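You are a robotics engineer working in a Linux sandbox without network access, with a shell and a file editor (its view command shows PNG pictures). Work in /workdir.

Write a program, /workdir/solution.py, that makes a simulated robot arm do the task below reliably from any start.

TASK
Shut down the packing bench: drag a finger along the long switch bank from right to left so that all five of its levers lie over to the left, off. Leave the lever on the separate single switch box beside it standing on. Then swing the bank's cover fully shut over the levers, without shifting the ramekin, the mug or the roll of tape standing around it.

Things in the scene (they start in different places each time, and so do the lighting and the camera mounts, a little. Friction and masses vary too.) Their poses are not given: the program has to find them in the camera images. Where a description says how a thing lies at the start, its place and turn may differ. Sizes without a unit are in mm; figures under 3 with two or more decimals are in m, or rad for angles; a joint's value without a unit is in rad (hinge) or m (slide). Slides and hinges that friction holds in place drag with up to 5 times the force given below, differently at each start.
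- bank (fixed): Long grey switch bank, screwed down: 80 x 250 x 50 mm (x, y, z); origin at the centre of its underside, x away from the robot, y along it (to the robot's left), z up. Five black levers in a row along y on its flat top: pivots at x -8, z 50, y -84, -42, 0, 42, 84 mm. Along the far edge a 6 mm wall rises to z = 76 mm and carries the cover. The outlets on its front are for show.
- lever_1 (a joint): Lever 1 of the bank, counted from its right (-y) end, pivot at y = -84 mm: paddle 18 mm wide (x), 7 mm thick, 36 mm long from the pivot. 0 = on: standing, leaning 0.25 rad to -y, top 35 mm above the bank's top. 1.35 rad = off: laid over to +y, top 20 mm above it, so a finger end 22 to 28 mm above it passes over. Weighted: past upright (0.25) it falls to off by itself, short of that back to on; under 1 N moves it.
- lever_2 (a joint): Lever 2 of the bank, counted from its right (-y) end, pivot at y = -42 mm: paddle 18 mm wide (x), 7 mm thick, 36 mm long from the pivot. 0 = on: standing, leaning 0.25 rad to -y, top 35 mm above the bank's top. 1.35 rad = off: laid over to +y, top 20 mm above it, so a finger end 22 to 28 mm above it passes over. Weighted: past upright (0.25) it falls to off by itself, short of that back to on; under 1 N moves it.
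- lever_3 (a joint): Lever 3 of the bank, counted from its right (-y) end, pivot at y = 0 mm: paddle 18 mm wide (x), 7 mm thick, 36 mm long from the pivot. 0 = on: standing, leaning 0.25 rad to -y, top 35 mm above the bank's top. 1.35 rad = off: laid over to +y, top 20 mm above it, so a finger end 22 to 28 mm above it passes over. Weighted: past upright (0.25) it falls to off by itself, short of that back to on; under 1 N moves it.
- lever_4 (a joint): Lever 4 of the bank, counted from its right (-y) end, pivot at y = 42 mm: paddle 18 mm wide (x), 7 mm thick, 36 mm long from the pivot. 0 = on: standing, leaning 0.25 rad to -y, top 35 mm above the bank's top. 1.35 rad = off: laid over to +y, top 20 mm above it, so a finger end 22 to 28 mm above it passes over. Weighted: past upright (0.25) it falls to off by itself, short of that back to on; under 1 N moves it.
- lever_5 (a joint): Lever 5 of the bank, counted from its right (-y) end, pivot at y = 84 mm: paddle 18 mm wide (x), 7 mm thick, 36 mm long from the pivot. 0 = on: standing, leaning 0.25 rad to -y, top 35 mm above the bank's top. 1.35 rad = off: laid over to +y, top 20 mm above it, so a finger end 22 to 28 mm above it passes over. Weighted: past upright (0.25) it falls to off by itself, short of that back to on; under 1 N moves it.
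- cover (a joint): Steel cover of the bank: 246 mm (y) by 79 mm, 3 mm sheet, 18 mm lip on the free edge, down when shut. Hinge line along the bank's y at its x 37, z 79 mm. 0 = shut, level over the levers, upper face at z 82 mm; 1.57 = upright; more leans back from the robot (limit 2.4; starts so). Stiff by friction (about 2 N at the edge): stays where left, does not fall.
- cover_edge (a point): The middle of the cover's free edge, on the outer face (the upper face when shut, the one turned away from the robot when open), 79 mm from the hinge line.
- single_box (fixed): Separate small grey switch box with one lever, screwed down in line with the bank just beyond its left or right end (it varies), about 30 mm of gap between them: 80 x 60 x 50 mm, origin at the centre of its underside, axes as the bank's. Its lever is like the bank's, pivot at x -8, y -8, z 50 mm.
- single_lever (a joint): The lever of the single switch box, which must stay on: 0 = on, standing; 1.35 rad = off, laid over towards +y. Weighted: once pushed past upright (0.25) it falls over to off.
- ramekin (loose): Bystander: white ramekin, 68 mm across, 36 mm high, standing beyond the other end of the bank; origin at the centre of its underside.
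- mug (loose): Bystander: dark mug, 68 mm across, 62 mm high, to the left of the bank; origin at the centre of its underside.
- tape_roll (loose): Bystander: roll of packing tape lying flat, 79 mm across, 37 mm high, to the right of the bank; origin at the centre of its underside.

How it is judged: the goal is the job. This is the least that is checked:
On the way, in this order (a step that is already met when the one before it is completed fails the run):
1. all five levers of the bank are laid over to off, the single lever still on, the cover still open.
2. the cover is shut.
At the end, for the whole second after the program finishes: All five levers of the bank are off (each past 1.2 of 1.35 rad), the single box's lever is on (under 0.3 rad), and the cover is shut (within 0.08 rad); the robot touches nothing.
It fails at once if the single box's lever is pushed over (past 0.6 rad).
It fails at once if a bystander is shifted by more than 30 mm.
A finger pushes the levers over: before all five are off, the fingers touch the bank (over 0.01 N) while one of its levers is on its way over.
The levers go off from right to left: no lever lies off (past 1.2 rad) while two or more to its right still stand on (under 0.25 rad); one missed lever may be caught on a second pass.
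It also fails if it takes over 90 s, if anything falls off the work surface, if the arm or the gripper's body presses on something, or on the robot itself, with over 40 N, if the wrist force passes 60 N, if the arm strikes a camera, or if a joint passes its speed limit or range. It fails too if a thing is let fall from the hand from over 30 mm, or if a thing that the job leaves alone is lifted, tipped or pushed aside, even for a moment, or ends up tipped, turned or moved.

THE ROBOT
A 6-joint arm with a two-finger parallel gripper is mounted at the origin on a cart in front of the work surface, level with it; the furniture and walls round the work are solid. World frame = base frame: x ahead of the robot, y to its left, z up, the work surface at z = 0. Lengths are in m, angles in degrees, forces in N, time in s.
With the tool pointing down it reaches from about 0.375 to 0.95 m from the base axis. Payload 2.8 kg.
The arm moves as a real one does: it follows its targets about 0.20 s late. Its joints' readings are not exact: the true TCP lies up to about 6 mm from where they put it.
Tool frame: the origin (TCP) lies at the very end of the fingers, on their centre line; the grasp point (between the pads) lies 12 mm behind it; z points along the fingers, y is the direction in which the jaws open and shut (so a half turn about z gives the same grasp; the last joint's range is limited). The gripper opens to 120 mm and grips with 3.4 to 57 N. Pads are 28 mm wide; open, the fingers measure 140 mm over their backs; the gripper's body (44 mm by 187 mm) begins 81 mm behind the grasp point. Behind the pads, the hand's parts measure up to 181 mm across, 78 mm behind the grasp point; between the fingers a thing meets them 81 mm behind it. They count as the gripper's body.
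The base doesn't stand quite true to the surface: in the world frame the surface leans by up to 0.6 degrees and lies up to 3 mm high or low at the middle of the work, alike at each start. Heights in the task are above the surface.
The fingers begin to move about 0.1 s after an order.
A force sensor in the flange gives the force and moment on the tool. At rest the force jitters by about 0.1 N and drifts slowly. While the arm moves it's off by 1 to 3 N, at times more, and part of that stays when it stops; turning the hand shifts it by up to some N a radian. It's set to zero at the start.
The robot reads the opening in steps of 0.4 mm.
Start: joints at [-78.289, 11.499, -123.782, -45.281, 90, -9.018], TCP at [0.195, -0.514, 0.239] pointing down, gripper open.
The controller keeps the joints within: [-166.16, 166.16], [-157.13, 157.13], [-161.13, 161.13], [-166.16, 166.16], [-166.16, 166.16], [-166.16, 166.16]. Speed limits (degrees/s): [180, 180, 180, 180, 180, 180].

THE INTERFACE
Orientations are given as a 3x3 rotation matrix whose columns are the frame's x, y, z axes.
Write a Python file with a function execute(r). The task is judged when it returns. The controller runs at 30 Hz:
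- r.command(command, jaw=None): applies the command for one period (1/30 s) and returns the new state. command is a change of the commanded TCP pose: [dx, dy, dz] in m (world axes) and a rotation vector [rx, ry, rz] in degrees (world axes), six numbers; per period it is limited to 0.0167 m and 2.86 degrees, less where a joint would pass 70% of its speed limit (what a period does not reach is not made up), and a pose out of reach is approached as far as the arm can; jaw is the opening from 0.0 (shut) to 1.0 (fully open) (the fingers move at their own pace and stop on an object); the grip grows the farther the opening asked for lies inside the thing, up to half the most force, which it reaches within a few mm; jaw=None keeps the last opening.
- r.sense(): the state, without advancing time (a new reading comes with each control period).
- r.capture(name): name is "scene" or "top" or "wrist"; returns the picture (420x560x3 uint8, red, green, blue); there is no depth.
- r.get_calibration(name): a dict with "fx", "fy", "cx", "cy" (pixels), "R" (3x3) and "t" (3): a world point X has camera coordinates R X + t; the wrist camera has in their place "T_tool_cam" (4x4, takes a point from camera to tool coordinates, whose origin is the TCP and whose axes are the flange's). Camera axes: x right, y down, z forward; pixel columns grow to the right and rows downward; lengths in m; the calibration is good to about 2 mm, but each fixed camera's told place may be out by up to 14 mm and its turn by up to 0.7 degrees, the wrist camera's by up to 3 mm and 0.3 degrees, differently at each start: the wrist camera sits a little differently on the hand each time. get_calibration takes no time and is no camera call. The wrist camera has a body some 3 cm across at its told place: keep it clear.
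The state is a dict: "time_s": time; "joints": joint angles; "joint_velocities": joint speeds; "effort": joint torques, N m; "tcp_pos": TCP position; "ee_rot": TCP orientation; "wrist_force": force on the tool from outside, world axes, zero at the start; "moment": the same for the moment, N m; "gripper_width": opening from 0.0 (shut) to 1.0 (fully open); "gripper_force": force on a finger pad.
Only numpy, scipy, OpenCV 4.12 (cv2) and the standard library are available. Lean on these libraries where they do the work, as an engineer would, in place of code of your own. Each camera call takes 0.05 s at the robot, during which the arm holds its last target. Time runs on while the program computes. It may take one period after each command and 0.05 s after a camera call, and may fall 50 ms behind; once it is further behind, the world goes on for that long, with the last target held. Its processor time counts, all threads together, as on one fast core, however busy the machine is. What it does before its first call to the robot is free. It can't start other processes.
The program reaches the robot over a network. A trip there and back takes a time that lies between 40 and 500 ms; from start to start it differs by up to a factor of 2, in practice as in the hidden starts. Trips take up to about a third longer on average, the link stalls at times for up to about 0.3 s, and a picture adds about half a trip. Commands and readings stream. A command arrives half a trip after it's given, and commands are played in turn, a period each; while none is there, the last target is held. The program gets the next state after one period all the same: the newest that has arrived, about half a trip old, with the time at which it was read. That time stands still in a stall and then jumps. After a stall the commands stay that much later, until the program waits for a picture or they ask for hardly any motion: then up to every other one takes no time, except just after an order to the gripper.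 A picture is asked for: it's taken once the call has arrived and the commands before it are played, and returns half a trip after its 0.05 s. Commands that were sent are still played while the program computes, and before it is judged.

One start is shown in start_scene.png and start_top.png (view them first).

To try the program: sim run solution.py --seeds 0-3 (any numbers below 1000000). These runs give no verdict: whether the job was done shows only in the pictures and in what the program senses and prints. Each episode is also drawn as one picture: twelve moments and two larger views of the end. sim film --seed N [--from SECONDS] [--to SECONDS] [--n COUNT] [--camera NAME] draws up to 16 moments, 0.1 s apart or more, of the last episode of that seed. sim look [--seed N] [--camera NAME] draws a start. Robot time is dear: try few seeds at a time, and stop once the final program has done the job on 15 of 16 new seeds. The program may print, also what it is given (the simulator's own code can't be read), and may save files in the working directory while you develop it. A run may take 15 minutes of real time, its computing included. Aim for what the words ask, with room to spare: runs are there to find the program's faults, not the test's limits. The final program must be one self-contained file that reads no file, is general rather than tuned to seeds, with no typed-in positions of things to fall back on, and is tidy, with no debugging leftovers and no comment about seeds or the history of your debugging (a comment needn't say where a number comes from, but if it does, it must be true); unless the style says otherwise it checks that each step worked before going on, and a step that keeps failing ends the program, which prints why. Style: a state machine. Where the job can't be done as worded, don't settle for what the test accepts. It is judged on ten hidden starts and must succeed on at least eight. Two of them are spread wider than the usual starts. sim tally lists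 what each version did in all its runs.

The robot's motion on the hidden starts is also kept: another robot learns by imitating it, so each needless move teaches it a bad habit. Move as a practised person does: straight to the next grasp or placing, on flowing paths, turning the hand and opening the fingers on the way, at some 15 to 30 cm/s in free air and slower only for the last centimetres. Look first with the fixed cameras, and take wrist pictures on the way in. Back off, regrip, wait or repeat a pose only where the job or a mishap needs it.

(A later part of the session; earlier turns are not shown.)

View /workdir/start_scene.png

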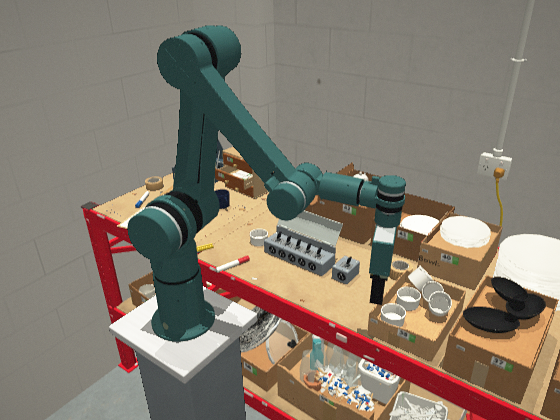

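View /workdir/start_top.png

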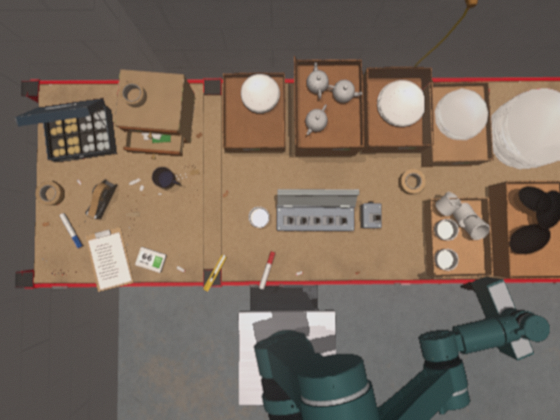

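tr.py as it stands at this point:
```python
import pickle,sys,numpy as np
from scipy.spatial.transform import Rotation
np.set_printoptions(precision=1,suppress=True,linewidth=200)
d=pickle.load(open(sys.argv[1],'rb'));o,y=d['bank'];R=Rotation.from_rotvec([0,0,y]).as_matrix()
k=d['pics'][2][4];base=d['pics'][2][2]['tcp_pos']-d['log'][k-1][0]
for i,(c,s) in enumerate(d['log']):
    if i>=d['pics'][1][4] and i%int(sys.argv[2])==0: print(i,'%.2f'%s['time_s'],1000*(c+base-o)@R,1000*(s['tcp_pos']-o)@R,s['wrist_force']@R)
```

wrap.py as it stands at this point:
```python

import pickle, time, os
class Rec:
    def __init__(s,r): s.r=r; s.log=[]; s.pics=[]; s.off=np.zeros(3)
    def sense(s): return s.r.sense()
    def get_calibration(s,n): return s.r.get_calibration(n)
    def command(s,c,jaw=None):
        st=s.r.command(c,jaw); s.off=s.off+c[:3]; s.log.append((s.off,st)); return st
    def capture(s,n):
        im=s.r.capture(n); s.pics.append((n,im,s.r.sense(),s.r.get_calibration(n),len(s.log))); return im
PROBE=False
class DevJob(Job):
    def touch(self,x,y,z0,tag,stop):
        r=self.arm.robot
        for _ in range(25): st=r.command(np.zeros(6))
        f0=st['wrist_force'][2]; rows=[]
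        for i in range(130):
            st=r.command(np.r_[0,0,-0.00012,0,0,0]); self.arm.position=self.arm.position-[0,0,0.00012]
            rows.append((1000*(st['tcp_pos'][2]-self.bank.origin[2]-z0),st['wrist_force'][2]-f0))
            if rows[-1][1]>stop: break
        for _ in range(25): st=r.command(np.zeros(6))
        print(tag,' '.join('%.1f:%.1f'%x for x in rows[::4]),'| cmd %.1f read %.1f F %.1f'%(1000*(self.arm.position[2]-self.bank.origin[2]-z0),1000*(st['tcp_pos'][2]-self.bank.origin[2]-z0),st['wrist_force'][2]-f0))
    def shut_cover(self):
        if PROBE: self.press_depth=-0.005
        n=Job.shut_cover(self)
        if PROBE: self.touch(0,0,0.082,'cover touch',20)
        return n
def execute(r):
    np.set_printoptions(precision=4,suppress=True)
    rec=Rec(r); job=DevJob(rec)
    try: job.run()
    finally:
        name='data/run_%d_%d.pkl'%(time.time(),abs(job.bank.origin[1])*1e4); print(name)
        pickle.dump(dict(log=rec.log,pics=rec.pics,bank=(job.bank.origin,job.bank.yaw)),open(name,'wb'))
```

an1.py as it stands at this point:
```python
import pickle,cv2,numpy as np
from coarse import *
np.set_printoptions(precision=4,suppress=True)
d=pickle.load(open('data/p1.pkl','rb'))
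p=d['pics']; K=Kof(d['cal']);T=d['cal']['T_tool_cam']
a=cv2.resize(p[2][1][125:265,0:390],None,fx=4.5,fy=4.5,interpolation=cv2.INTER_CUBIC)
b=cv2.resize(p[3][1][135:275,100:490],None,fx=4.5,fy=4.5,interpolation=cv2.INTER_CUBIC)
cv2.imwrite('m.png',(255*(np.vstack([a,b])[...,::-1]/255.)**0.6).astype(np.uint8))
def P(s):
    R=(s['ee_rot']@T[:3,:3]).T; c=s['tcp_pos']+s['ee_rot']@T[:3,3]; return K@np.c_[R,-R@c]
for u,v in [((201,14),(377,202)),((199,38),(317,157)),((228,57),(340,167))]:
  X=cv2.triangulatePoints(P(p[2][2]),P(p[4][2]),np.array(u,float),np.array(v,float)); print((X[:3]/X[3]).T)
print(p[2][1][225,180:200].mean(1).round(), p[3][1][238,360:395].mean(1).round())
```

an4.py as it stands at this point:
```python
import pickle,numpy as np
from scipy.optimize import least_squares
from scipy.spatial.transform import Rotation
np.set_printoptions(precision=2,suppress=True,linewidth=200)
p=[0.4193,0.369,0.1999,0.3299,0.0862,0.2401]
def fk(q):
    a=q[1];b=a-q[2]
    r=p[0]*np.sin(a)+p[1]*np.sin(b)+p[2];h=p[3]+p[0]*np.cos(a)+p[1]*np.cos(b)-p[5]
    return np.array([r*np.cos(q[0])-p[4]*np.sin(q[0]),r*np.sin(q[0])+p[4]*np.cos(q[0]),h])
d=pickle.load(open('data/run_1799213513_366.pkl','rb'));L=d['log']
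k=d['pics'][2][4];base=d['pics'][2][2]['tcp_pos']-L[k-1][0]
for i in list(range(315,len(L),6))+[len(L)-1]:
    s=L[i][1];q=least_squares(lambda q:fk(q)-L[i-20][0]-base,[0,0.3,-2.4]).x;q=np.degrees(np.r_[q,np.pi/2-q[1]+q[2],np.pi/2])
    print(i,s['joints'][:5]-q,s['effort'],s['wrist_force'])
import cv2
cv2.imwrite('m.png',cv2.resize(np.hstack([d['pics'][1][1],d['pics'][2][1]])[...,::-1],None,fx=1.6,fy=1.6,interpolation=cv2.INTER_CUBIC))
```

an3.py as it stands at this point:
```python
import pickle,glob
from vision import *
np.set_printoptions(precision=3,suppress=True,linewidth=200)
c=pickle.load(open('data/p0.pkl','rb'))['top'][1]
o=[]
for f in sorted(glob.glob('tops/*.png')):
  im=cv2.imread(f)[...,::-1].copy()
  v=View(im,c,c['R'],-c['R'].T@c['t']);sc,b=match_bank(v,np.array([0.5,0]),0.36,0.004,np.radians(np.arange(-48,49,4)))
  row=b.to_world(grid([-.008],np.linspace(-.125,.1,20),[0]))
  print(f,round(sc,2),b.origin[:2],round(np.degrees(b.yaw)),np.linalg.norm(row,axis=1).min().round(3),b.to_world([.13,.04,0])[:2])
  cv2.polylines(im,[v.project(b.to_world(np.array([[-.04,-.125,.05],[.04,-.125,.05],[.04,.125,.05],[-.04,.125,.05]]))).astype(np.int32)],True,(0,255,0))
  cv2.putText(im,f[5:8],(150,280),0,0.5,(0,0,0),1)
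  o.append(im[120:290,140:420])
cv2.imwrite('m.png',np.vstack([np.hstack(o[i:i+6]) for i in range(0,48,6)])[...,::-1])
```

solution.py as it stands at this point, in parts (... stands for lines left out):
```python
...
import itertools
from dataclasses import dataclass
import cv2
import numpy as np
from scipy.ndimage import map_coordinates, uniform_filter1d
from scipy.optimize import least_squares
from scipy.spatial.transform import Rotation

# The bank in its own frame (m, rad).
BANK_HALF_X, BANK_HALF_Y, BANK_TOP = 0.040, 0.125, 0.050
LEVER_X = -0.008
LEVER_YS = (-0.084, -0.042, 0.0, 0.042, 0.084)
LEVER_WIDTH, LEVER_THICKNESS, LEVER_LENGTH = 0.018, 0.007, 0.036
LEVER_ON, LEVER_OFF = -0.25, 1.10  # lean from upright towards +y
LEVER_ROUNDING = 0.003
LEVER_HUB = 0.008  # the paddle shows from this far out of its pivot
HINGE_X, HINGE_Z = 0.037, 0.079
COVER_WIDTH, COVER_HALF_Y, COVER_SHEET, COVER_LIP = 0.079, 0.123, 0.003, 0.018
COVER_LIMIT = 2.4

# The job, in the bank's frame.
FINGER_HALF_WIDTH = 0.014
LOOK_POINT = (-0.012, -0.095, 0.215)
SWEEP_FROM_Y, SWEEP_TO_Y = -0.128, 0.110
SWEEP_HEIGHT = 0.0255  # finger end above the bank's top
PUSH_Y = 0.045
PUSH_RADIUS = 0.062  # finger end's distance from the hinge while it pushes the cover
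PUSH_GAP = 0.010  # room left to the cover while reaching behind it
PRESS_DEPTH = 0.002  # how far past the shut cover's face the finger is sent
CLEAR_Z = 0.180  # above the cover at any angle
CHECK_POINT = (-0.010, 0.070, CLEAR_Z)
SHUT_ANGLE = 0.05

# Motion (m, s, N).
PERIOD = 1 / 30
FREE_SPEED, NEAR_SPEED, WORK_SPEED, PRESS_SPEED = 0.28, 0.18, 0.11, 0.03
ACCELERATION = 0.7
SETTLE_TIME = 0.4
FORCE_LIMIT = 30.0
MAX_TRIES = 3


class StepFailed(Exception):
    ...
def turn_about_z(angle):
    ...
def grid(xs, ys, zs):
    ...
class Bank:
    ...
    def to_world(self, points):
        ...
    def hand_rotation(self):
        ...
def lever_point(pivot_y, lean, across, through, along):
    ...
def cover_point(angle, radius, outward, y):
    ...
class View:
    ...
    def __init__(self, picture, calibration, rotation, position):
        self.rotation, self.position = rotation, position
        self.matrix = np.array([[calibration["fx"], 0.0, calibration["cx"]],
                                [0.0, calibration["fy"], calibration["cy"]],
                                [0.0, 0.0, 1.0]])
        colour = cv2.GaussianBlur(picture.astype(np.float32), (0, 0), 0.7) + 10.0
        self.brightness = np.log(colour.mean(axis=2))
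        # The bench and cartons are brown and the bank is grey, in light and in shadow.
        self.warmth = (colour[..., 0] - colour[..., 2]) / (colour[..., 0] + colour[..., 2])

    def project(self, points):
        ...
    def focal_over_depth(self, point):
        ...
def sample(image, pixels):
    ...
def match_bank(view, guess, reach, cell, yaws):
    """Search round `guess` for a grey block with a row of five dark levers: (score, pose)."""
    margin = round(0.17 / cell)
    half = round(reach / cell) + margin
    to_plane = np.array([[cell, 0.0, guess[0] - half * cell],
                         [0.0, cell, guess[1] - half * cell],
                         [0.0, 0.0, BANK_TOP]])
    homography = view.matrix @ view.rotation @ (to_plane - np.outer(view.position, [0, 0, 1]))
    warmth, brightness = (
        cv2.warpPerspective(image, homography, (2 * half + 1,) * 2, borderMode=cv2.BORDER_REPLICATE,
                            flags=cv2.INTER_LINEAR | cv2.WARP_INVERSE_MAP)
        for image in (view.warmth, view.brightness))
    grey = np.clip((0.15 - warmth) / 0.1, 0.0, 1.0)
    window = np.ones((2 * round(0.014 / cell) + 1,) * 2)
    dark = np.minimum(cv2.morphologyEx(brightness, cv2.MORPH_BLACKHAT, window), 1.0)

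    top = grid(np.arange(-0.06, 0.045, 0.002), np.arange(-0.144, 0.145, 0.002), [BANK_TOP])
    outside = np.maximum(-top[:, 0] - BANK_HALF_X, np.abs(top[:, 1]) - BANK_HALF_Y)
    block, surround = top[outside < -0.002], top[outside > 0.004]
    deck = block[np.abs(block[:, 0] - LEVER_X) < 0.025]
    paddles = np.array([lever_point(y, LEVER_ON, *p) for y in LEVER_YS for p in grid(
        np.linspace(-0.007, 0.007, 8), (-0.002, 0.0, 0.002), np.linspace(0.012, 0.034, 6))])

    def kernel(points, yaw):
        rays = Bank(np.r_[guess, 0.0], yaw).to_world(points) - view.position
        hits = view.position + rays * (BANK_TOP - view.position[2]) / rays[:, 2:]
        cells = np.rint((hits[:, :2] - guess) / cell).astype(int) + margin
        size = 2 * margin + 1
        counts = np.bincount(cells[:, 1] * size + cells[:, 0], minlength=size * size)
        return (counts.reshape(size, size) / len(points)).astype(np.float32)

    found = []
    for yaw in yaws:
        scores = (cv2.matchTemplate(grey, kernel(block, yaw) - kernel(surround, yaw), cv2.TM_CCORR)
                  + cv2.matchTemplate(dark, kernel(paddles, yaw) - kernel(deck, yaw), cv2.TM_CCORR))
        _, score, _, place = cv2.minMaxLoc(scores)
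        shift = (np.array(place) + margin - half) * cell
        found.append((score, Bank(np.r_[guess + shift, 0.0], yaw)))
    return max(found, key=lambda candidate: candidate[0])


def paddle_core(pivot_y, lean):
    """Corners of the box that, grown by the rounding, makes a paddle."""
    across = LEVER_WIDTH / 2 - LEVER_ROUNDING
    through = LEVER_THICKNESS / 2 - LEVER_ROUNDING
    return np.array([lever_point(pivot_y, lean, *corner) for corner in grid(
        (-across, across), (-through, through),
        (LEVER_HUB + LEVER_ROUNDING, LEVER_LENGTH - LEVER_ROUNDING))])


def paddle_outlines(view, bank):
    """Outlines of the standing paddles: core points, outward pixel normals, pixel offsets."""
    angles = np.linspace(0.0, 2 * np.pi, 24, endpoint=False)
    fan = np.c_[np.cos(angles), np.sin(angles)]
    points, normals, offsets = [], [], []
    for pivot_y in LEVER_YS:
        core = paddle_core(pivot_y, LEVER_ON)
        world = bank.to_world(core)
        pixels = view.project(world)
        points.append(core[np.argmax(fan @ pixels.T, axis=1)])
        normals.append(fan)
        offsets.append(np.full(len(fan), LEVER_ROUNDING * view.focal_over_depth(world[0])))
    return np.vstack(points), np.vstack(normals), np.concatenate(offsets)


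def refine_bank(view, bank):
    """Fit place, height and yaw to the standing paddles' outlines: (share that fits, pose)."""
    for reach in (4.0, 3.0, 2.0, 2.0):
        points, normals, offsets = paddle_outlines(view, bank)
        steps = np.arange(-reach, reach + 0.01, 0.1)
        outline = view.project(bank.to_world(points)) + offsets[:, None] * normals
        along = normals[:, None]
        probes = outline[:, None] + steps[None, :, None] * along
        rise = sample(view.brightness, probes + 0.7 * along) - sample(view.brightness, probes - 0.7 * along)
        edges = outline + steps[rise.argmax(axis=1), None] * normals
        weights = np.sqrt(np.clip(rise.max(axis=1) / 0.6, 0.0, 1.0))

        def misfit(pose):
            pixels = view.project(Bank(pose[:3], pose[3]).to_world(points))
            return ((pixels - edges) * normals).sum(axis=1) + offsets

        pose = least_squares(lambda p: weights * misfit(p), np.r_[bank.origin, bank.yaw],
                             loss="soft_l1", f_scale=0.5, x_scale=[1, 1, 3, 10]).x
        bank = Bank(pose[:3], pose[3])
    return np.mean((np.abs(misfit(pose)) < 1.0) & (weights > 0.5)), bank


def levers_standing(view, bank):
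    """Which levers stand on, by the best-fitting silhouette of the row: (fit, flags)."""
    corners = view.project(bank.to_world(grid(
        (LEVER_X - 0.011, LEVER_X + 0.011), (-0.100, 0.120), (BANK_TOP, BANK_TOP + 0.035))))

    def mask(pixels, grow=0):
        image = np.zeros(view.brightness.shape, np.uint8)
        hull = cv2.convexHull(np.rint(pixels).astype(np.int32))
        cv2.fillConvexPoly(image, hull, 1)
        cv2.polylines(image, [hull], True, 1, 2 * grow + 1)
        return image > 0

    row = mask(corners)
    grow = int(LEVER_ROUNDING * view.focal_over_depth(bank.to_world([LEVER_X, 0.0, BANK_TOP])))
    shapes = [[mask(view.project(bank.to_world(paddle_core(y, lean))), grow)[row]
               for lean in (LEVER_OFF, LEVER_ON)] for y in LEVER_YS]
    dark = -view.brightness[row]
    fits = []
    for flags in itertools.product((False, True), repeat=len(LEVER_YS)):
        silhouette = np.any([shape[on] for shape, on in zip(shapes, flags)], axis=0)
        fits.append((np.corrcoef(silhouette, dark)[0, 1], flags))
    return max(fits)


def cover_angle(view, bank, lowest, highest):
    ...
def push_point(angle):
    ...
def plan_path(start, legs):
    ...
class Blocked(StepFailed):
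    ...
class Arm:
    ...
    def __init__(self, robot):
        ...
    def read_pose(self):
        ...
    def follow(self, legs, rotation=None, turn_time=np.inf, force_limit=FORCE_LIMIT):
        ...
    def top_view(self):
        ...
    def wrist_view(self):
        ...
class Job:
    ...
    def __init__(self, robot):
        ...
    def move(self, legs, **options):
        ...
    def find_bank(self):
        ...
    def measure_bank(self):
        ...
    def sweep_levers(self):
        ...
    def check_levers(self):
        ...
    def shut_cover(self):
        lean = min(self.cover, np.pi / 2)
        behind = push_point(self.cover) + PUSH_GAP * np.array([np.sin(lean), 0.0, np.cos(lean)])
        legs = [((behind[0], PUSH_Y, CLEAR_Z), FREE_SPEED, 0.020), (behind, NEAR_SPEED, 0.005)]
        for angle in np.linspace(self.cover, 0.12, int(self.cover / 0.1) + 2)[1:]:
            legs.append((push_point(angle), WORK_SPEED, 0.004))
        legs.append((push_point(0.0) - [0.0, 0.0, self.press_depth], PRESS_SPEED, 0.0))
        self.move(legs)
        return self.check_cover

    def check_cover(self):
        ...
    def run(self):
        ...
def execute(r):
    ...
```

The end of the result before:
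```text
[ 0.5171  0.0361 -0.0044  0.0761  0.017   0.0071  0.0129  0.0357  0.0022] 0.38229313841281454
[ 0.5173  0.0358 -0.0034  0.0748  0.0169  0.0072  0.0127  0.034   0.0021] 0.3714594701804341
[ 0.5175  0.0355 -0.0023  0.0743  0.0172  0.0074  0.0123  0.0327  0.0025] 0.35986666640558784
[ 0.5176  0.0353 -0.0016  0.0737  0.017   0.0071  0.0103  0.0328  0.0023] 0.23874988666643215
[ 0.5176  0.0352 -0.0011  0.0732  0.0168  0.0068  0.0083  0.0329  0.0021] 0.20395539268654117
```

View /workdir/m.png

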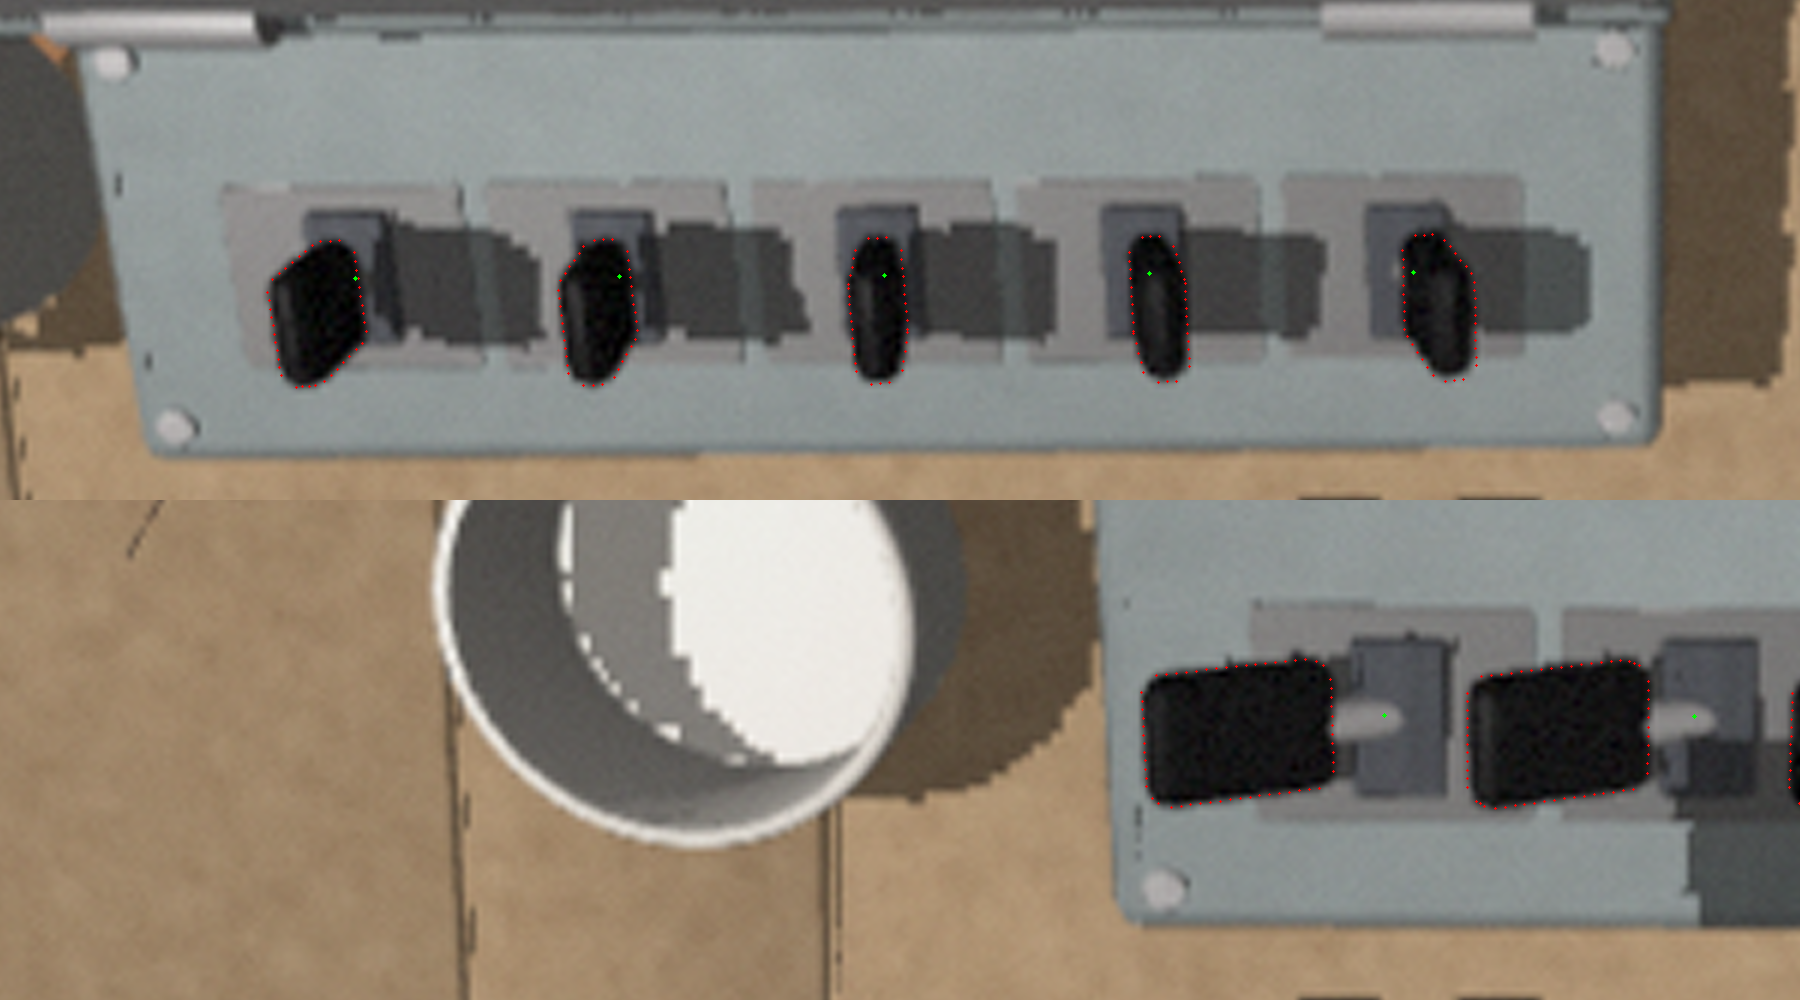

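```bash
cd /workdir; python3 - <<'E'
s=open('solution.py').read()
def rep(a,b):
    global s
    assert s.count(a)==1,a
    s=s.replace(a,b)
def between(a,b,new):
    global s
    i=s.index(a);j=s.index(b,i);s=s[:i]+new+s[j:]
between('LEVER_WIDTH, LEVER_TH','HINGE_X, HINGE_Z','''LEVER_ON, LEVER_OFF = -0.25, 1.10  # lean from upright towards +y
# A lever's black paddle as it shows in wrist pictures: a rounded box on a short stem.
PADDLE_WIDTH, PADDLE_THICKNESS, PADDLE_ROUNDING = 0.0168, 0.0068, 0.0021
PADDLE_FROM, PADDLE_TO = 0.008, 0.033
''')
rep('COVER_WIDTH, COVER_HALF_Y, COVER_SHEET, COVER_LIP = 0.079, 0.123, 0.003, 0.018','COVER_WIDTH, COVER_SHEET = 0.079, 0.003')
rep('np.linspace(0.012, 0.034, 6)','np.linspace(0.010, 0.031, 6)')
rep('''        self.brightness = np.log(colour.mean(axis=2))
''','''        self.brightness = colour.mean(axis=2)
''')
rep('for image in (view.warmth, view.brightness))','for image in (view.warmth, np.log(view.brightness)))')
rep('dark = -view.brightness[row]','dark = -np.log(view.brightness[row])')
rep('grow = int(LEVER_ROUNDING','grow = int(PADDLE_ROUNDING')
between('def paddle_core','def levers_standing','''def paddle_core(pivot_y, lean):
    """Corners of the box that, grown by the rounding, makes a paddle."""
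    across = PADDLE_WIDTH / 2 - PADDLE_ROUNDING
    through = PADDLE_THICKNESS / 2 - PADDLE_ROUNDING
    along = (PADDLE_FROM + PADDLE_ROUNDING, PADDLE_TO - PADDLE_ROUNDING)
    return np.array([lever_point(pivot_y, lean, *corner)
                     for corner in grid((-across, across), (-through, through), along)])


def paddle_outlines(view, bank):
    """Outlines of the standing paddles: core points, outward pixel normals, pixel offsets."""
    outline = []
    for pivot_y in LEVER_YS:
        core = paddle_core(pivot_y, LEVER_ON)
        pixels = view.project(bank.to_world(core))
        offset = PADDLE_ROUNDING * view.focal_over_depth(bank.to_world(core[0]))
        hull = cv2.convexHull(pixels.astype(np.float32), returnPoints=False).ravel()
        for i, j in zip(hull, np.roll(hull, -1)):
            side = pixels[j] - pixels[i]
            length = np.linalg.norm(side)
            normal = np.array([side[1], -side[0]]) / length
            outline += [(point, normal, offset) for point in np.linspace(core[i], core[j], int(length / 1.5) + 2)]
    return (np.array(column) for column in zip(*outline))


def refine_bank(view, bank):
    """Fit place, height and yaw to the standing paddles' outlines: (share that fits, pose)."""
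    for reach in (4.0, 3.0, 2.0, 2.0, 1.5):
        points, normals, offsets = paddle_outlines(view, bank)
        steps = np.arange(-reach, reach + 0.01, 0.1)
        outline = view.project(bank.to_world(points)) + offsets[:, None] * normals
        along = normals[:, None]
        probes = outline[:, None] + steps[None, :, None] * along
        outer, inner = (sample(view.brightness, probes + side * along) for side in (0.7, -0.7))
        # The darkest step outwards is the paddle's; the steepest point near it is its edge.
        contrast = np.log(outer / inner)
        near = np.abs(steps - steps[contrast.argmax(axis=1), None]) < 1.0
        edges = outline + steps[np.where(near, outer - inner, -np.inf).argmax(axis=1), None] * normals
        weights = np.clip(contrast.max(axis=1) / 0.5, 0.0, 1.0)

        def misfit(pose):
            pixels = view.project(Bank(pose[:3], pose[3]).to_world(points))
            return ((pixels - edges) * normals).sum(axis=1) + offsets

        pose = least_squares(lambda p: weights * misfit(p), np.r_[bank.origin, bank.yaw],
                             loss="soft_l1", f_scale=0.3, x_scale=[1, 1, 3, 10]).x
        bank = Bank(pose[:3], pose[3])
    return np.mean((np.abs(misfit(pose)) < 0.7) & (weights > 0.3)), bank


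''')
rep('''PRESS_DEPTH = 0.002  # how far past the shut cover's face the finger is sent
''','''PRESS_FROM = 0.12  # cover angle at which the swing turns into the final press
PRESS_DEPTH = 0.013  # how far below the shut cover's face the yielding arm is sent
PRESS_DRAW = 1.4  # travel towards the base per unit of descent in that press
''')
between('        for angle in np.linspace(self.cover','    def run','''        for angle in np.linspace(self.cover, PRESS_FROM, int(self.cover / 0.1) + 2)[1:]:
            legs.append((push_point(angle), WORK_SPEED, 0.004))
        # Pressed straight down the finger would wedge; drawn towards the base it slides
        # and the arm yields like a spring.
        end = push_point(PRESS_FROM)
        descent = end[2] - push_point(0.0)[2] + self.press_depth
        inward = np.r_[-self.bank.to_world(end)[:2], 0.0] @ turn_about_z(self.bank.yaw)
        end += descent * (PRESS_DRAW * inward / np.linalg.norm(inward) - [0.0, 0.0, 1.0])
        self.move(legs + [(end, PRESS_SPEED, 0.0)], force_limit=45)
        return self.check_cover

    def check_cover(self):
        self.move([((-0.02, PUSH_Y, CLEAR_Z), FREE_SPEED, 0.0)], force_limit=np.inf)
        print("cover", cover_angle(self.arm.wrist_view(), self.bank, -0.15, 0.6))
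        return None

''')
rep('0.28, 0.18, 0.11, 0.03','0.28, 0.18, 0.11, 0.06')
open('solution.py','w').write(s)
E
cat > wrap.py <<'E'

import pickle, time, os
class Rec:
    def __init__(s,r): s.r=r; s.log=[]; s.pics=[]; s.off=np.zeros(3)
    def sense(s): return s.r.sense()
    def get_calibration(s,n): return s.r.get_calibration(n)
    def command(s,c,jaw=None):
        st=s.r.command(c,jaw); s.off=s.off+c[:3]; s.log.append((s.off,st)); return st
    def capture(s,n):
        im=s.r.capture(n); s.pics.append((n,im,s.r.sense(),s.r.get_calibration(n),len(s.log))); return im
def execute(r):
    np.set_printoptions(precision=4,suppress=True)
    rec=Rec(r); job=Job(rec)
    try: job.run()
    finally:
        name='data/run_%d_%d.pkl'%(time.time(),abs(job.bank.origin[1])*1e4); print(name)
        pickle.dump(dict(log=rec.log,pics=rec.pics,bank=(job.bank.origin,job.bank.yaw)),open(name,'wb'))
        P=1000*np.array([(s['tcp_pos']-job.bank.origin)@turn_about_z(job.bank.yaw) for c,s in rec.log]);F=np.array([np.linalg.norm(s['wrist_force']) for c,s in rec.log])
        a,b=rec.pics[1][4],rec.pics[2][4]; m=abs(P[a:b,1]+10)<100; m&=P[a:b,2]<84
        print('sweep z %.1f..%.1f F %.1f | press zmin %.1f F %.1f | j3 %.1f'%(P[a:b][m,2].min()-50,np.percentile(P[a:b][m,2],90)-50,F[a:b].max(),P[b:,2].min(),F[b:].max(),min(s['joints'][2] for c,s in rec.log)))
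E
cat > offl.py <<'E'
import pickle,sys,glob
from solution import *
np.set_printoptions(precision=4,suppress=True,linewidth=200)
def mk(im,s,c):
    T=c['T_tool_cam'];v=View(im,c,(s['ee_rot']@T[:3,:3]).T,s['tcp_pos']+s['ee_rot']@T[:3,3]);v.im=im;return v
if __name__=='__main__':
  p1=pickle.load(open('data/p1.pkl','rb'));d=pickle.load(open('data/run_1799213513_366.pkl','rb'))
  for v in (mk(*p1['pics'][2][1:3],p1['cal']),mk(*p1['pics'][3][1:3],p1['cal']),mk(*d['pics'][1][1:4])):
    sc,b=match_bank(v,np.array([.53,.04]),.06,.002,np.radians(np.arange(-2,11,2)));f,b=refine_bank(v,b);print(sc,f,b,cover_angle(v,b,1.75,2.46),levers_standing(v,b))
  print(levers_standing(mk(*d['pics'][2][1:4]),b))
E
python3 offl.py && cat solution.py wrap.py > dev.py && sim run dev.py --seeds 112 && sim run dev.py --seeds 140-141
```

```text
1.5027697086334229 0.9908675799086758 Bank(origin=array([ 0.5176,  0.0354, -0.0014]), yaw=np.float64(0.07599537167543524)) (np.float32(0.12378828), np.float64(1.9949999999999948)) (np.float64(0.7361523998685422), (True, True, True, True, True))
1.3873779773712158 0.9672131147540983 Bank(origin=array([ 0.5173,  0.035 , -0.0013]), yaw=np.float64(0.0737989008420134)) (np.float32(0.12614441), np.float64(1.9999999999999947)) (np.float64(0.6959926264681847), (True, True, True, True, True))
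1.536700963973999 0.9655172413793104 Bank(origin=array([ 0.5178,  0.0355, -0.0015]), yaw=np.float64(0.07735715113605766)) (np.float32(0.12755874), np.float64(1.9949999999999948)) (np.float64(0.7141192057440061), (True, True, True, True, True))
(np.float64(0.8089071080013097), (False, False, False, False, False))
seed 112: ran (15.15 s, 0.16 s of it while the program computed)
  peaks (forces smoothed over 0.04 s; joint_speed as a share of its limit): {'wrist_N': 29.25, 'joint_speed': 0.31}
  printed:
    top 1.6115273237228394 Bank(origin=array([0.4691, 0.0677, 0.    ]), yaw=np.float64(-0.3490658503988659))
    wrist 1.5642181634902954 1.0 Bank(origin=array([0.4581, 0.0503, 0.0001]), yaw=np.float64(-0.36462589902915454)) 0.12698014 2.1499999999999915
    levers 0.8547808636221333 (False, False, False, False, False) (np.float32(0.12658992), np.float64(2.1599999999999913))
    cover (np.float32(0.1355673), np.float64(-0.049999999999999906))
    data/run_1799213706_503.pkl
    sweep z 25.4..27.1 F 2.7 | press zmin 82.1 F 29.8 | j3 -150.3
seed 112 drawn, picture: /workdir/pics/film_4_112.png
1 run
seed 140: ran (14.67 s, 0.06 s of it while the program computed)
  peaks (forces smoothed over 0.04 s; joint_speed as a share of its limit): {'wrist_N': 30.89, 'joint_speed': 0.27}
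  printed:
    top 1.573937177658081 Bank(origin=array([ 0.5147, -0.0654,  0.    ]), yaw=np.float64(-0.4188790204786391))
    wrist 1.638918161392212 0.9852941176470589 Bank(origin=array([ 0.5161, -0.0701, -0.0008]), yaw=np.float64(-0.3924949027391979)) 0.13111092 2.0599999999999934
    levers 0.8634688569909326 (False, False, False, False, False) (np.float32(0.131719), np.float64(2.0549999999999935))
    cover (np.float32(0.13309157), np.float64(-0.029999999999999888))
    data/run_1799213720_700.pkl
    sweep z 25.3..26.2 F 4.0 | press zmin 81.4 F 31.4 | j3 -137.8
seed 141: ran (15.91 s, 0.14 s of it while the program computed)
  peaks (forces smoothed over 0.04 s; joint_speed as a share of its limit): {'wrist_N': 17.38, 'joint_speed': 0.23}
  printed:
    top 1.426892876625061 Bank(origin=array([0.511 , 0.1777, 0.    ]), yaw=np.float64(-0.3490658503988659))
    wrist 1.6411211490631104 0.9516908212560387 Bank(origin=array([0.5098, 0.1806, 0.001 ]), yaw=np.float64(-0.31461204795841974)) 0.122661255 2.1999999999999904
    levers 0.8558765400523127 (False, False, False, False, False) (np.float32(0.11918852), np.float64(2.20999999999999))
    cover (np.float32(0.12820347), np.float64(-0.024999999999999883))
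    data/run_1799213721_1805.pkl
    sweep z 25.3..26.6 F 3.5 | press zmin 80.6 F 17.7 | j3 -147.6
seed 140 drawn, picture: /workdir/pics/film_6_140.png
seed 141 drawn, picture: /workdir/pics/film_6_141.png
2 run
```

```bash
cd /workdir; python3 tr.py data/run_1799213720_700.pkl 2 | tail -75; sim film --seed 140 --from 4.5 --to 13 --n 16 --camera scene
```

View /workdir/pics/film_6_140.png

```text
192 7.39 [ -9.6  70.9 179. ] [-10.5 102.5  82.5] [ 0.  -1.3 -0.1]
194 7.47 [ -9.7  70.7 179.7] [ -9.4 102.7  93.8] [ 0.3 -1.7 -0.6]
196 7.54 [ -9.7  70.7 179.7] [ -8.4 101.2 105.3] [ 0.6 -0.6 -0.9]
198 7.61 [ -9.7  70.7 179.7] [ -6.7  97.5 119.1] [ 2.  -1.3  0.1]
200 7.67 [ -9.7  70.7 179.7] [ -6.3  93.3 131.7] [ 1.9 -0.8 -0.1]
202 7.73 [ -9.7  70.7 179.7] [ -6.3  88.5 145.4] [ 0.4 -1.4 -0.8]
204 7.81 [ -9.7  70.7 179.7] [ -6.3  83.7 158.8] [ 2.  -1.3  0.8]
206 7.88 [ -9.7  70.7 179.7] [ -6.9  80.1 167.8] [ 1.7 -2.1  0.8]
208 8.40 [ -9.7  70.7 179.7] [ -9.7  70.6 179.8] [ 1.1 -1.4 -0.1]
210 8.45 [ -8.9  70.5 179.7] [ -9.7  70.4 179.8] [ 1.1 -1.1 -0.1]
212 8.52 [ -6.   69.8 179.7] [ -9.7  70.4 179.9] [ 1.  -1.1 -0.1]
214 8.59 [  0.1  68.4 179.8] [ -9.8  70.3 180. ] [ 1.3 -1.   0.2]
216 8.67 [  9.2  66.3 179.8] [ -9.8  70.2 180. ] [ 1.3 -1.1  0.1]
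218 8.73 [ 21.3  63.5 179.8] [ -9.7  70.2 180. ] [ 1.5 -1.1  0.2]
220 8.78 [ 36.4  60.  179.8] [ -9.7  70.2 180. ] [ 1.  -0.9  0.2]
222 8.84 [ 53.3  56.  179.9] [ -9.8  69.9 179.9] [ 1.3 -0.8  0.6]
224 8.88 [ 68.4  52.5 179.9] [ -9.8  69.4 179.7] [ 1.7 -0.4  0.1]
226 8.95 [ 80.5  49.7 179.9] [ -8.4  68.4 179.8] [-0.3 -1.3 -0.5]
228 9.06 [ 89.5  47.6 178.6] [  4.4  66.6 181.9] [ 0.1 -1.7  0.8]
230 9.13 [ 95.5  46.2 175.1] [ 15.2  64.  181.5] [ 1.5 -1.8  0.5]
232 9.20 [ 99.1  45.4 169.2] [ 25.5  61.8 181.1] [-0.2 -0.8  0.3]
234 9.27 [100.6  45.  160.4] [ 38.6  58.7 181. ] [ 1.2 -1.  -0.1]
236 9.33 [100.8  45.  149.6] [ 52.8  55.4 181.1] [ 1.7 -1.5  0.1]
238 9.40 [100.8  45.  140.5] [ 66.   52.3 181.1] [ 1.3 -1.  -1.1]
240 9.41 [100.5  45.  134.5] [ 67.5  51.9 181. ] [ 0.7 -0.5 -0.2]
242 9.47 [ 98.9  45.  131.7] [ 77.2  49.6 180.3] [ 1.4 -1.3  0. ]
244 9.60 [ 94.7  45.  131.6] [ 91.8  46.  174. ] [ 1.2 -0.5  1.4]
246 9.62 [ 88.2  45.  133. ] [ 92.8  45.5 171.2] [ 1.6 -1.3  1.5]
248 9.65 [ 81.2  45.  135. ] [ 93.7  45.2 168.1] [ 1.1 -1.5  2. ]
250 9.72 [ 74.3  45.  137.4] [ 95.8  44.6 159.3] [ 2.  -2.1  0.1]
252 9.86 [ 67.2  45.  139.2] [ 98.6  44.4 142.1] [ 2.1 -2.  -0.4]
254 9.93 [ 59.9  45.  140.4] [100.2  44.7 138.2] [ 2.  -1.1  0.2]
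256 10.00 [ 52.6  45.  140.9] [ 99.4  44.4 136.5] [ 2.2 -1.8  1.3]
258 10.07 [ 45.3  45.  140.7] [ 94.3  44.  133.6] [ 2.3 -0.7  1.5]
260 10.12 [ 38.1  45.  139.6] [ 89.   43.1 132.1] [6.1 0.1 2.2]
262 10.19 [ 31.   45.  137.6] [ 83.7  43.  135. ] [5.1 1.2 1.6]
264 10.26 [ 24.2  45.  134.9] [ 77.   42.9 137.5] [5.5 1.7 1.9]
266 10.32 [ 17.8  45.  131.3] [ 70.2  42.9 139.5] [6.1 1.2 3.8]
268 10.39 [ 11.9  45.  127. ] [ 62.8  42.9 140.9] [5.8 0.6 4.4]
270 10.47 [  6.5  45.  122.1] [ 53.8  42.8 140.9] [ 4.7 -1.6  4. ]
272 10.53 [  1.7  45.  116.5] [ 47.5  42.8 140.8] [ 4.5 -1.7  3.9]
274 10.59 [ -2.3  45.  110.5] [ 40.5  42.9 140. ] [ 4.9 -1.6  5. ]
276 10.66 [ -5.7  45.  103.9] [ 33.6  42.9 138.2] [ 3.5 -1.6  4.9]
278 10.72 [-8.2 45.  97.2] [ 26.3  43.1 135.1] [ 3.9 -2.3  5.1]
280 10.79 [-9.9 44.9 91.7] [ 19.3  43.2 131.7] [ 3.3 -2.9  2.1]
282 10.83 [-12.6  44.1  87.8] [ 15.7  43.3 130. ] [ 6.  -2.1 -0.3]
284 10.90 [-15.9  43.   85.1] [ 11.3  43.6 127.8] [ 4.2 -1.9  1.3]
286 10.99 [-18.9  41.9  82.8] [  4.6  43.8 121.1] [ 1.1 -3.2  5.5]
288 11.05 [-22.   40.7  80.4] [  0.7  44.  115.7] [ 1.1 -2.1  5.7]
290 11.08 [-25.1  39.6  78.1] [ -1.3  44.1 112.5] [ 0.6 -2.   4.8]
292 11.15 [-28.1  38.5  75.8] [ -4.7  44.1 106. ] [ 0.5 -1.7  4.7]
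294 11.18 [-31.2  37.4  73.5] [ -6.3  44.2 102.9] [-0.5 -1.9  4.7]
296 11.25 [-34.2  36.3  71.2] [-8.5 44.1 97.8] [ 2.9 -0.1  2.3]
298 11.32 [-36.4  35.6  69.5] [-10.3  43.7  94.2] [ 4.3 -0.1  3.5]
300 11.46 [-37.   35.3  69. ] [-18.   42.2  85.8] [ 3.2 -1.2  2.9]
302 11.53 [-37.1  35.3  69. ] [-22.   41.4  82.2] [ 3.8 -0.6  3. ]
304 11.60 [-37.   35.4  69.7] [-22.9  41.3  81.5] [ 5.6 -0.4  8. ]
306 11.63 [-36.5  35.6  72.7] [-22.9  41.3  81.4] [ 4.1 -0.7 16.7]
308 11.70 [-35.6  36.2  78.8] [-22.9  41.3  81.5] [ 7.8 -0.  20.2]
310 11.79 [-34.1  37.   88. ] [-23.   41.2  81.6] [11.5  2.3 25.3]
312 11.85 [-32.3  38.1 100.3] [-23.   41.2  81.6] [11.9  3.4 27.8]
314 11.92 [-29.9  39.4 115.6] [-23.   41.2  81.7] [13.7  4.4 27.9]
316 11.97 [-27.3  40.9 132.8] [-23.1  41.2  81.7] [16.5  5.  25. ]
318 12.03 [-24.9  42.2 148.2] [-23.1  41.2  81.7] [17.1  4.8 24. ]
320 12.08 [-23.   43.3 160.6] [-24.   40.8  81.8] [16.9  4.7 17.2]
322 12.17 [-21.6  44.1 169.9] [-30.3  38.8  81.7] [ 7.4 -0.4  5.9]
324 12.23 [-20.6  44.7 176.1] [-37.7  37.6  83.2] [-0.  -1.5 -3.7]
326 12.30 [-20.1  44.9 179.2] [-37.1  37.4  93.4] [ 2.4 -1.   0.7]
328 12.38 [-20.  45. 180.] [-37.3  37.8 106.8] [ 1.2 -1.1 -2. ]
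330 12.38 [-20.  45. 180.] [-37.3  37.8 106.8] [ 1.2 -1.1 -2. ]
332 12.53 [-20.  45. 180.] [-29.4  39.9 141.7] [ 1.4 -0.8  0.9]
334 12.58 [-20.  45. 180.] [-28.   40.6 150.3] [ 0.9 -2.3  0.7]
336 12.64 [-20.  45. 180.] [-26.9  41.3 158.3] [ 1.2 -1.8  0.1]
338 12.72 [-20.  45. 180.] [-25.6  42.  166.4] [ 1.4 -1.4  0.6]
340 12.79 [-20.  45. 180.] [-25.4  42.3 170. ] [ 1.  -1.9 -0.4]
picture: /workdir/pics/part_0_140.png
```

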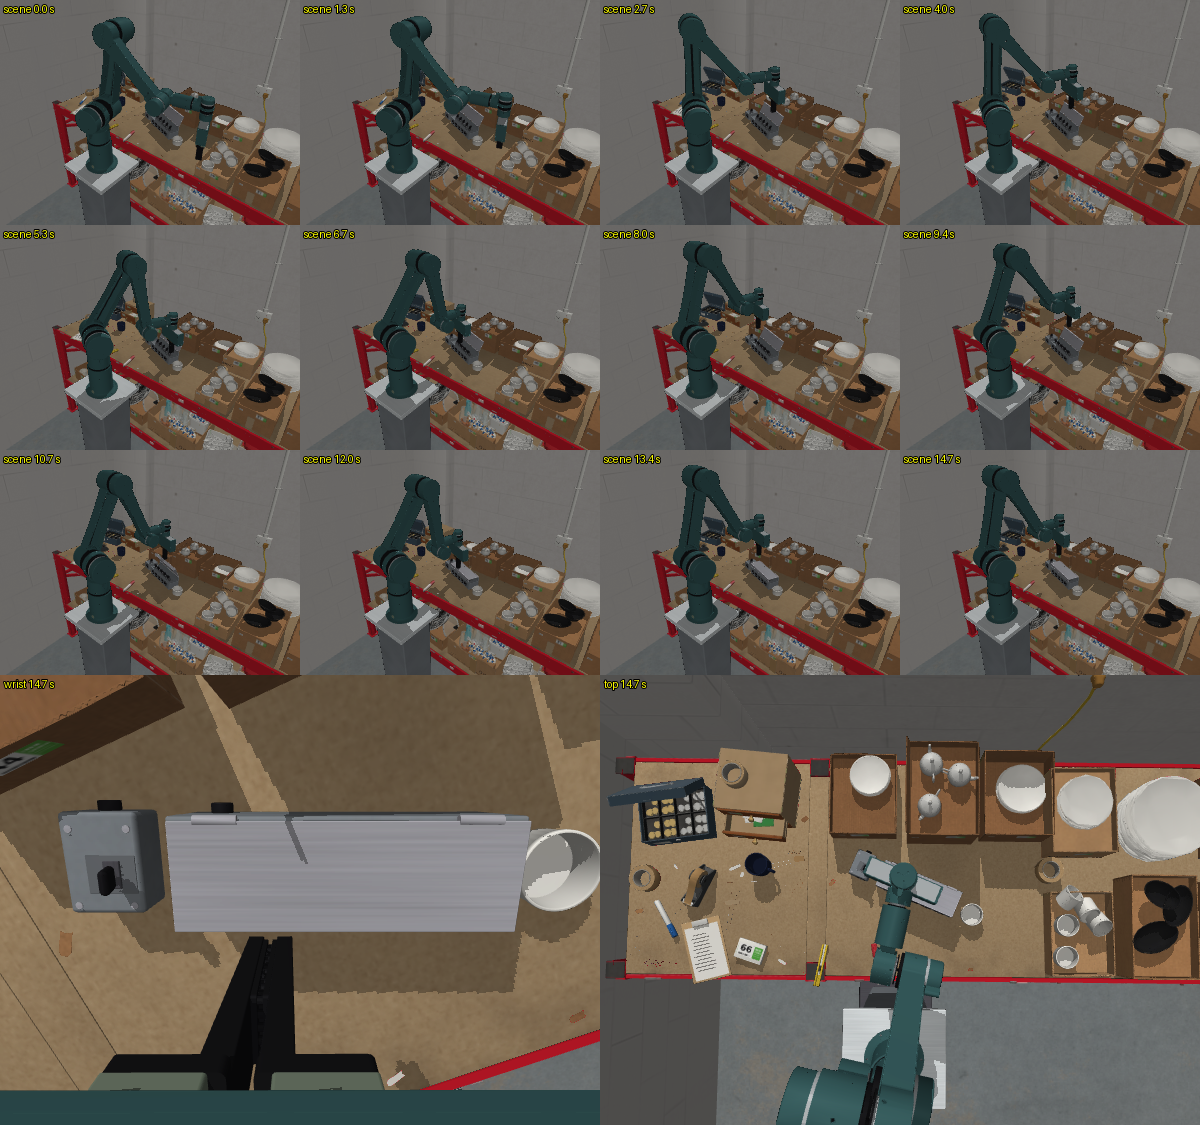

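```bash
cd /workdir; for s in $(seq 148 219); do f=$(sim look --seed $s --camera top | sed 's/picture: //'); mv $f tops/$s.png; done
cat > an5.py <<'E'
import pickle,glob
from solution import *
np.set_printoptions(precision=3,suppress=True,linewidth=200)
d=pickle.load(open('data/run_1799213720_700.pkl','rb'));ref,c=d['pics'][0][1],d['pics'][0][3]
sift=cv2.SIFT_create();g=lambda im:cv2.resize(cv2.cvtColor(im,cv2.COLOR_RGB2GRAY),None,fx=2,fy=2,interpolation=cv2.INTER_CUBIC)
m=np.zeros((840,1120),np.uint8);m[100:600]=1
k0,d0=sift.detectAndCompute(g(ref),m);rows=[]
for f in sorted(glob.glob('tops/*.png')):
  im=cv2.imread(f)[...,::-1].copy();k,dd=sift.detectAndCompute(g(im),m)
  M=[a for a,b in cv2.BFMatcher().knnMatch(dd,d0,k=2) if a.distance<.8*b.distance]
  H,inl=cv2.estimateAffine2D(np.float32([k[a.queryIdx].pt for a in M])/2,np.float32([k0[a.trainIdx].pt for a in M])/2,ransacReprojThreshold=1.5)
  im=cv2.warpAffine(im,H,(560,420))
  v=View(im,c,c['R'],-c['R'].T@c['t']);sc,b=match_bank(v,np.array([0.5,0]),0.36,0.004,np.radians(np.arange(-60,61,3)))
  row=b.to_world(grid([-.008],np.linspace(-.128,.11,20),[0]))
  py=np.clip(.03+.2*b.yaw,-.05,.06)
  rows.append([int(f[5:8]),sc,inl.sum(),*b.origin[:2],np.degrees(b.yaw),np.linalg.norm(row,axis=1).min(),*b.to_world([.128,.045,0])[:2],*b.to_world([.128,py,0])[:2]])
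R=np.array(rows);print(R.min(0),R.max(0),sep='\n');print(R[np.argsort(-R[:,7])[:14]]);print(R[np.argsort(-R[:,9])[:8]]);print(R[np.argsort(R[:,6])[:6]]);print(R[np.argsort(R[:,4])[[0,1,2,-3,-2,-1]]]);print(R[np.argsort(R[:,5])[[0,1,-2,-1]]]);print(R[np.isin(R[:,0],[112,140,141])])
E
python3 an5.py
```

```text
[100.      1.282  88.      0.412  -0.208 -39.      0.407   0.539  -0.254   0.521  -0.327]
[219.      1.72  569.      0.588   0.212  33.      0.587   0.713   0.276   0.714   0.291]
[[183.      1.282 161.      0.588   0.144   3.      0.587   0.713   0.196   0.714   0.191]
 [218.      1.49  158.      0.572   0.136   0.      0.564   0.7     0.181   0.7     0.166]
 [119.      1.523 167.      0.548   0.08  -15.      0.509   0.683   0.09    0.666   0.025]
 [158.      1.389 160.      0.54    0.096  -9.      0.513   0.673   0.12    0.666   0.075]
 [131.      1.687 153.      0.536   0.084 -27.      0.472   0.67    0.066   0.627  -0.019]
 [113.      1.588 137.      0.536  -0.04    3.      0.525   0.661   0.012   0.662   0.007]
 [149.      1.702 132.      0.528  -0.148  -3.      0.527   0.658  -0.11    0.657  -0.135]
 [163.      1.541 184.      0.532  -0.132   6.      0.513   0.655  -0.074   0.654  -0.068]
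 [184.      1.476 120.      0.532   0.      6.      0.521   0.655   0.058   0.654   0.064]
 [106.      1.65  121.      0.52   -0.056  -9.      0.514   0.653  -0.032   0.646  -0.077]
 [126.      1.612 146.      0.528   0.14    6.      0.532   0.651   0.198   0.65    0.204]
 [140.      1.59  569.      0.512  -0.064 -21.      0.493   0.648  -0.068   0.616  -0.15 ]
 [160.      1.575 135.      0.512  -0.008 -15.      0.489   0.647   0.002   0.63   -0.063]
 [125.      1.492 135.      0.512   0.056 -15.      0.476   0.647   0.066   0.63    0.001]]
[[183.      1.282 161.      0.588   0.144   3.      0.587   0.713   0.196   0.714   0.191]
 [218.      1.49  158.      0.572   0.136   0.      0.564   0.7     0.181   0.7     0.166]
 [158.      1.389 160.      0.54    0.096  -9.      0.513   0.673   0.12    0.666   0.075]
 [119.      1.523 167.      0.548   0.08  -15.      0.509   0.683   0.09    0.666   0.025]
 [113.      1.588 137.      0.536  -0.04    3.      0.525   0.661   0.012   0.662   0.007]
 [149.      1.702 132.      0.528  -0.148  -3.      0.527   0.658  -0.11    0.657  -0.135]
 [163.      1.541 184.      0.532  -0.132   6.      0.513   0.655  -0.074   0.654  -0.068]
 [184.      1.476 120.      0.532   0.      6.      0.521   0.655   0.058   0.654   0.064]]
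[[107.      1.689 141.      0.46    0.016  33.      0.407   0.543   0.123   0.535   0.136]
 [112.      1.633 152.      0.456   0.056 -21.      0.407   0.592   0.052   0.56   -0.03 ]
 [115.      1.557 136.      0.42    0.076   9.      0.419   0.539   0.14    0.537   0.155]
 [205.      1.611 100.      0.412  -0.164  -6.      0.419   0.544  -0.133   0.54   -0.168]
 [139.      1.605 143.      0.428  -0.044 -12.      0.42    0.563  -0.027   0.551  -0.082]
 [134.      1.596 133.      0.444  -0.004  15.      0.42    0.556   0.073   0.552   0.087]]
[[144.      1.514 143.      0.476  -0.208 -39.      0.493   0.604  -0.254   0.544  -0.327]
 [114.      1.686 129.      0.5    -0.192   9.      0.482   0.619  -0.128   0.617  -0.113]
 [123.      1.447 136.      0.508  -0.192 -15.      0.532   0.643  -0.182   0.626  -0.247]
 [118.      1.593 169.      0.5     0.18   18.      0.523   0.608   0.262   0.603   0.277]
 [141.      1.427 164.      0.508   0.188 -18.      0.466   0.644   0.191   0.62    0.117]
 [172.      1.448 121.      0.512   0.212   9.      0.531   0.631   0.276   0.629   0.291]]
[[144.      1.514 143.      0.476  -0.208 -39.      0.493   0.604  -0.254   0.544  -0.327]
 [156.      1.582 132.      0.472  -0.172 -36.      0.475   0.602  -0.211   0.546  -0.288]
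 [170.      1.641 169.      0.476   0.128  30.      0.469   0.564   0.231   0.557   0.244]
 [107.      1.689 141.      0.46    0.016  33.      0.407   0.543   0.123   0.535   0.136]]
[[112.      1.633 152.      0.456   0.056 -21.      0.407   0.592   0.052   0.56   -0.03 ]
 [140.      1.59  569.      0.512  -0.064 -21.      0.493   0.648  -0.068   0.616  -0.15 ]
 [141.      1.427 164.      0.508   0.188 -18.      0.466   0.644   0.191   0.62    0.117]]
```

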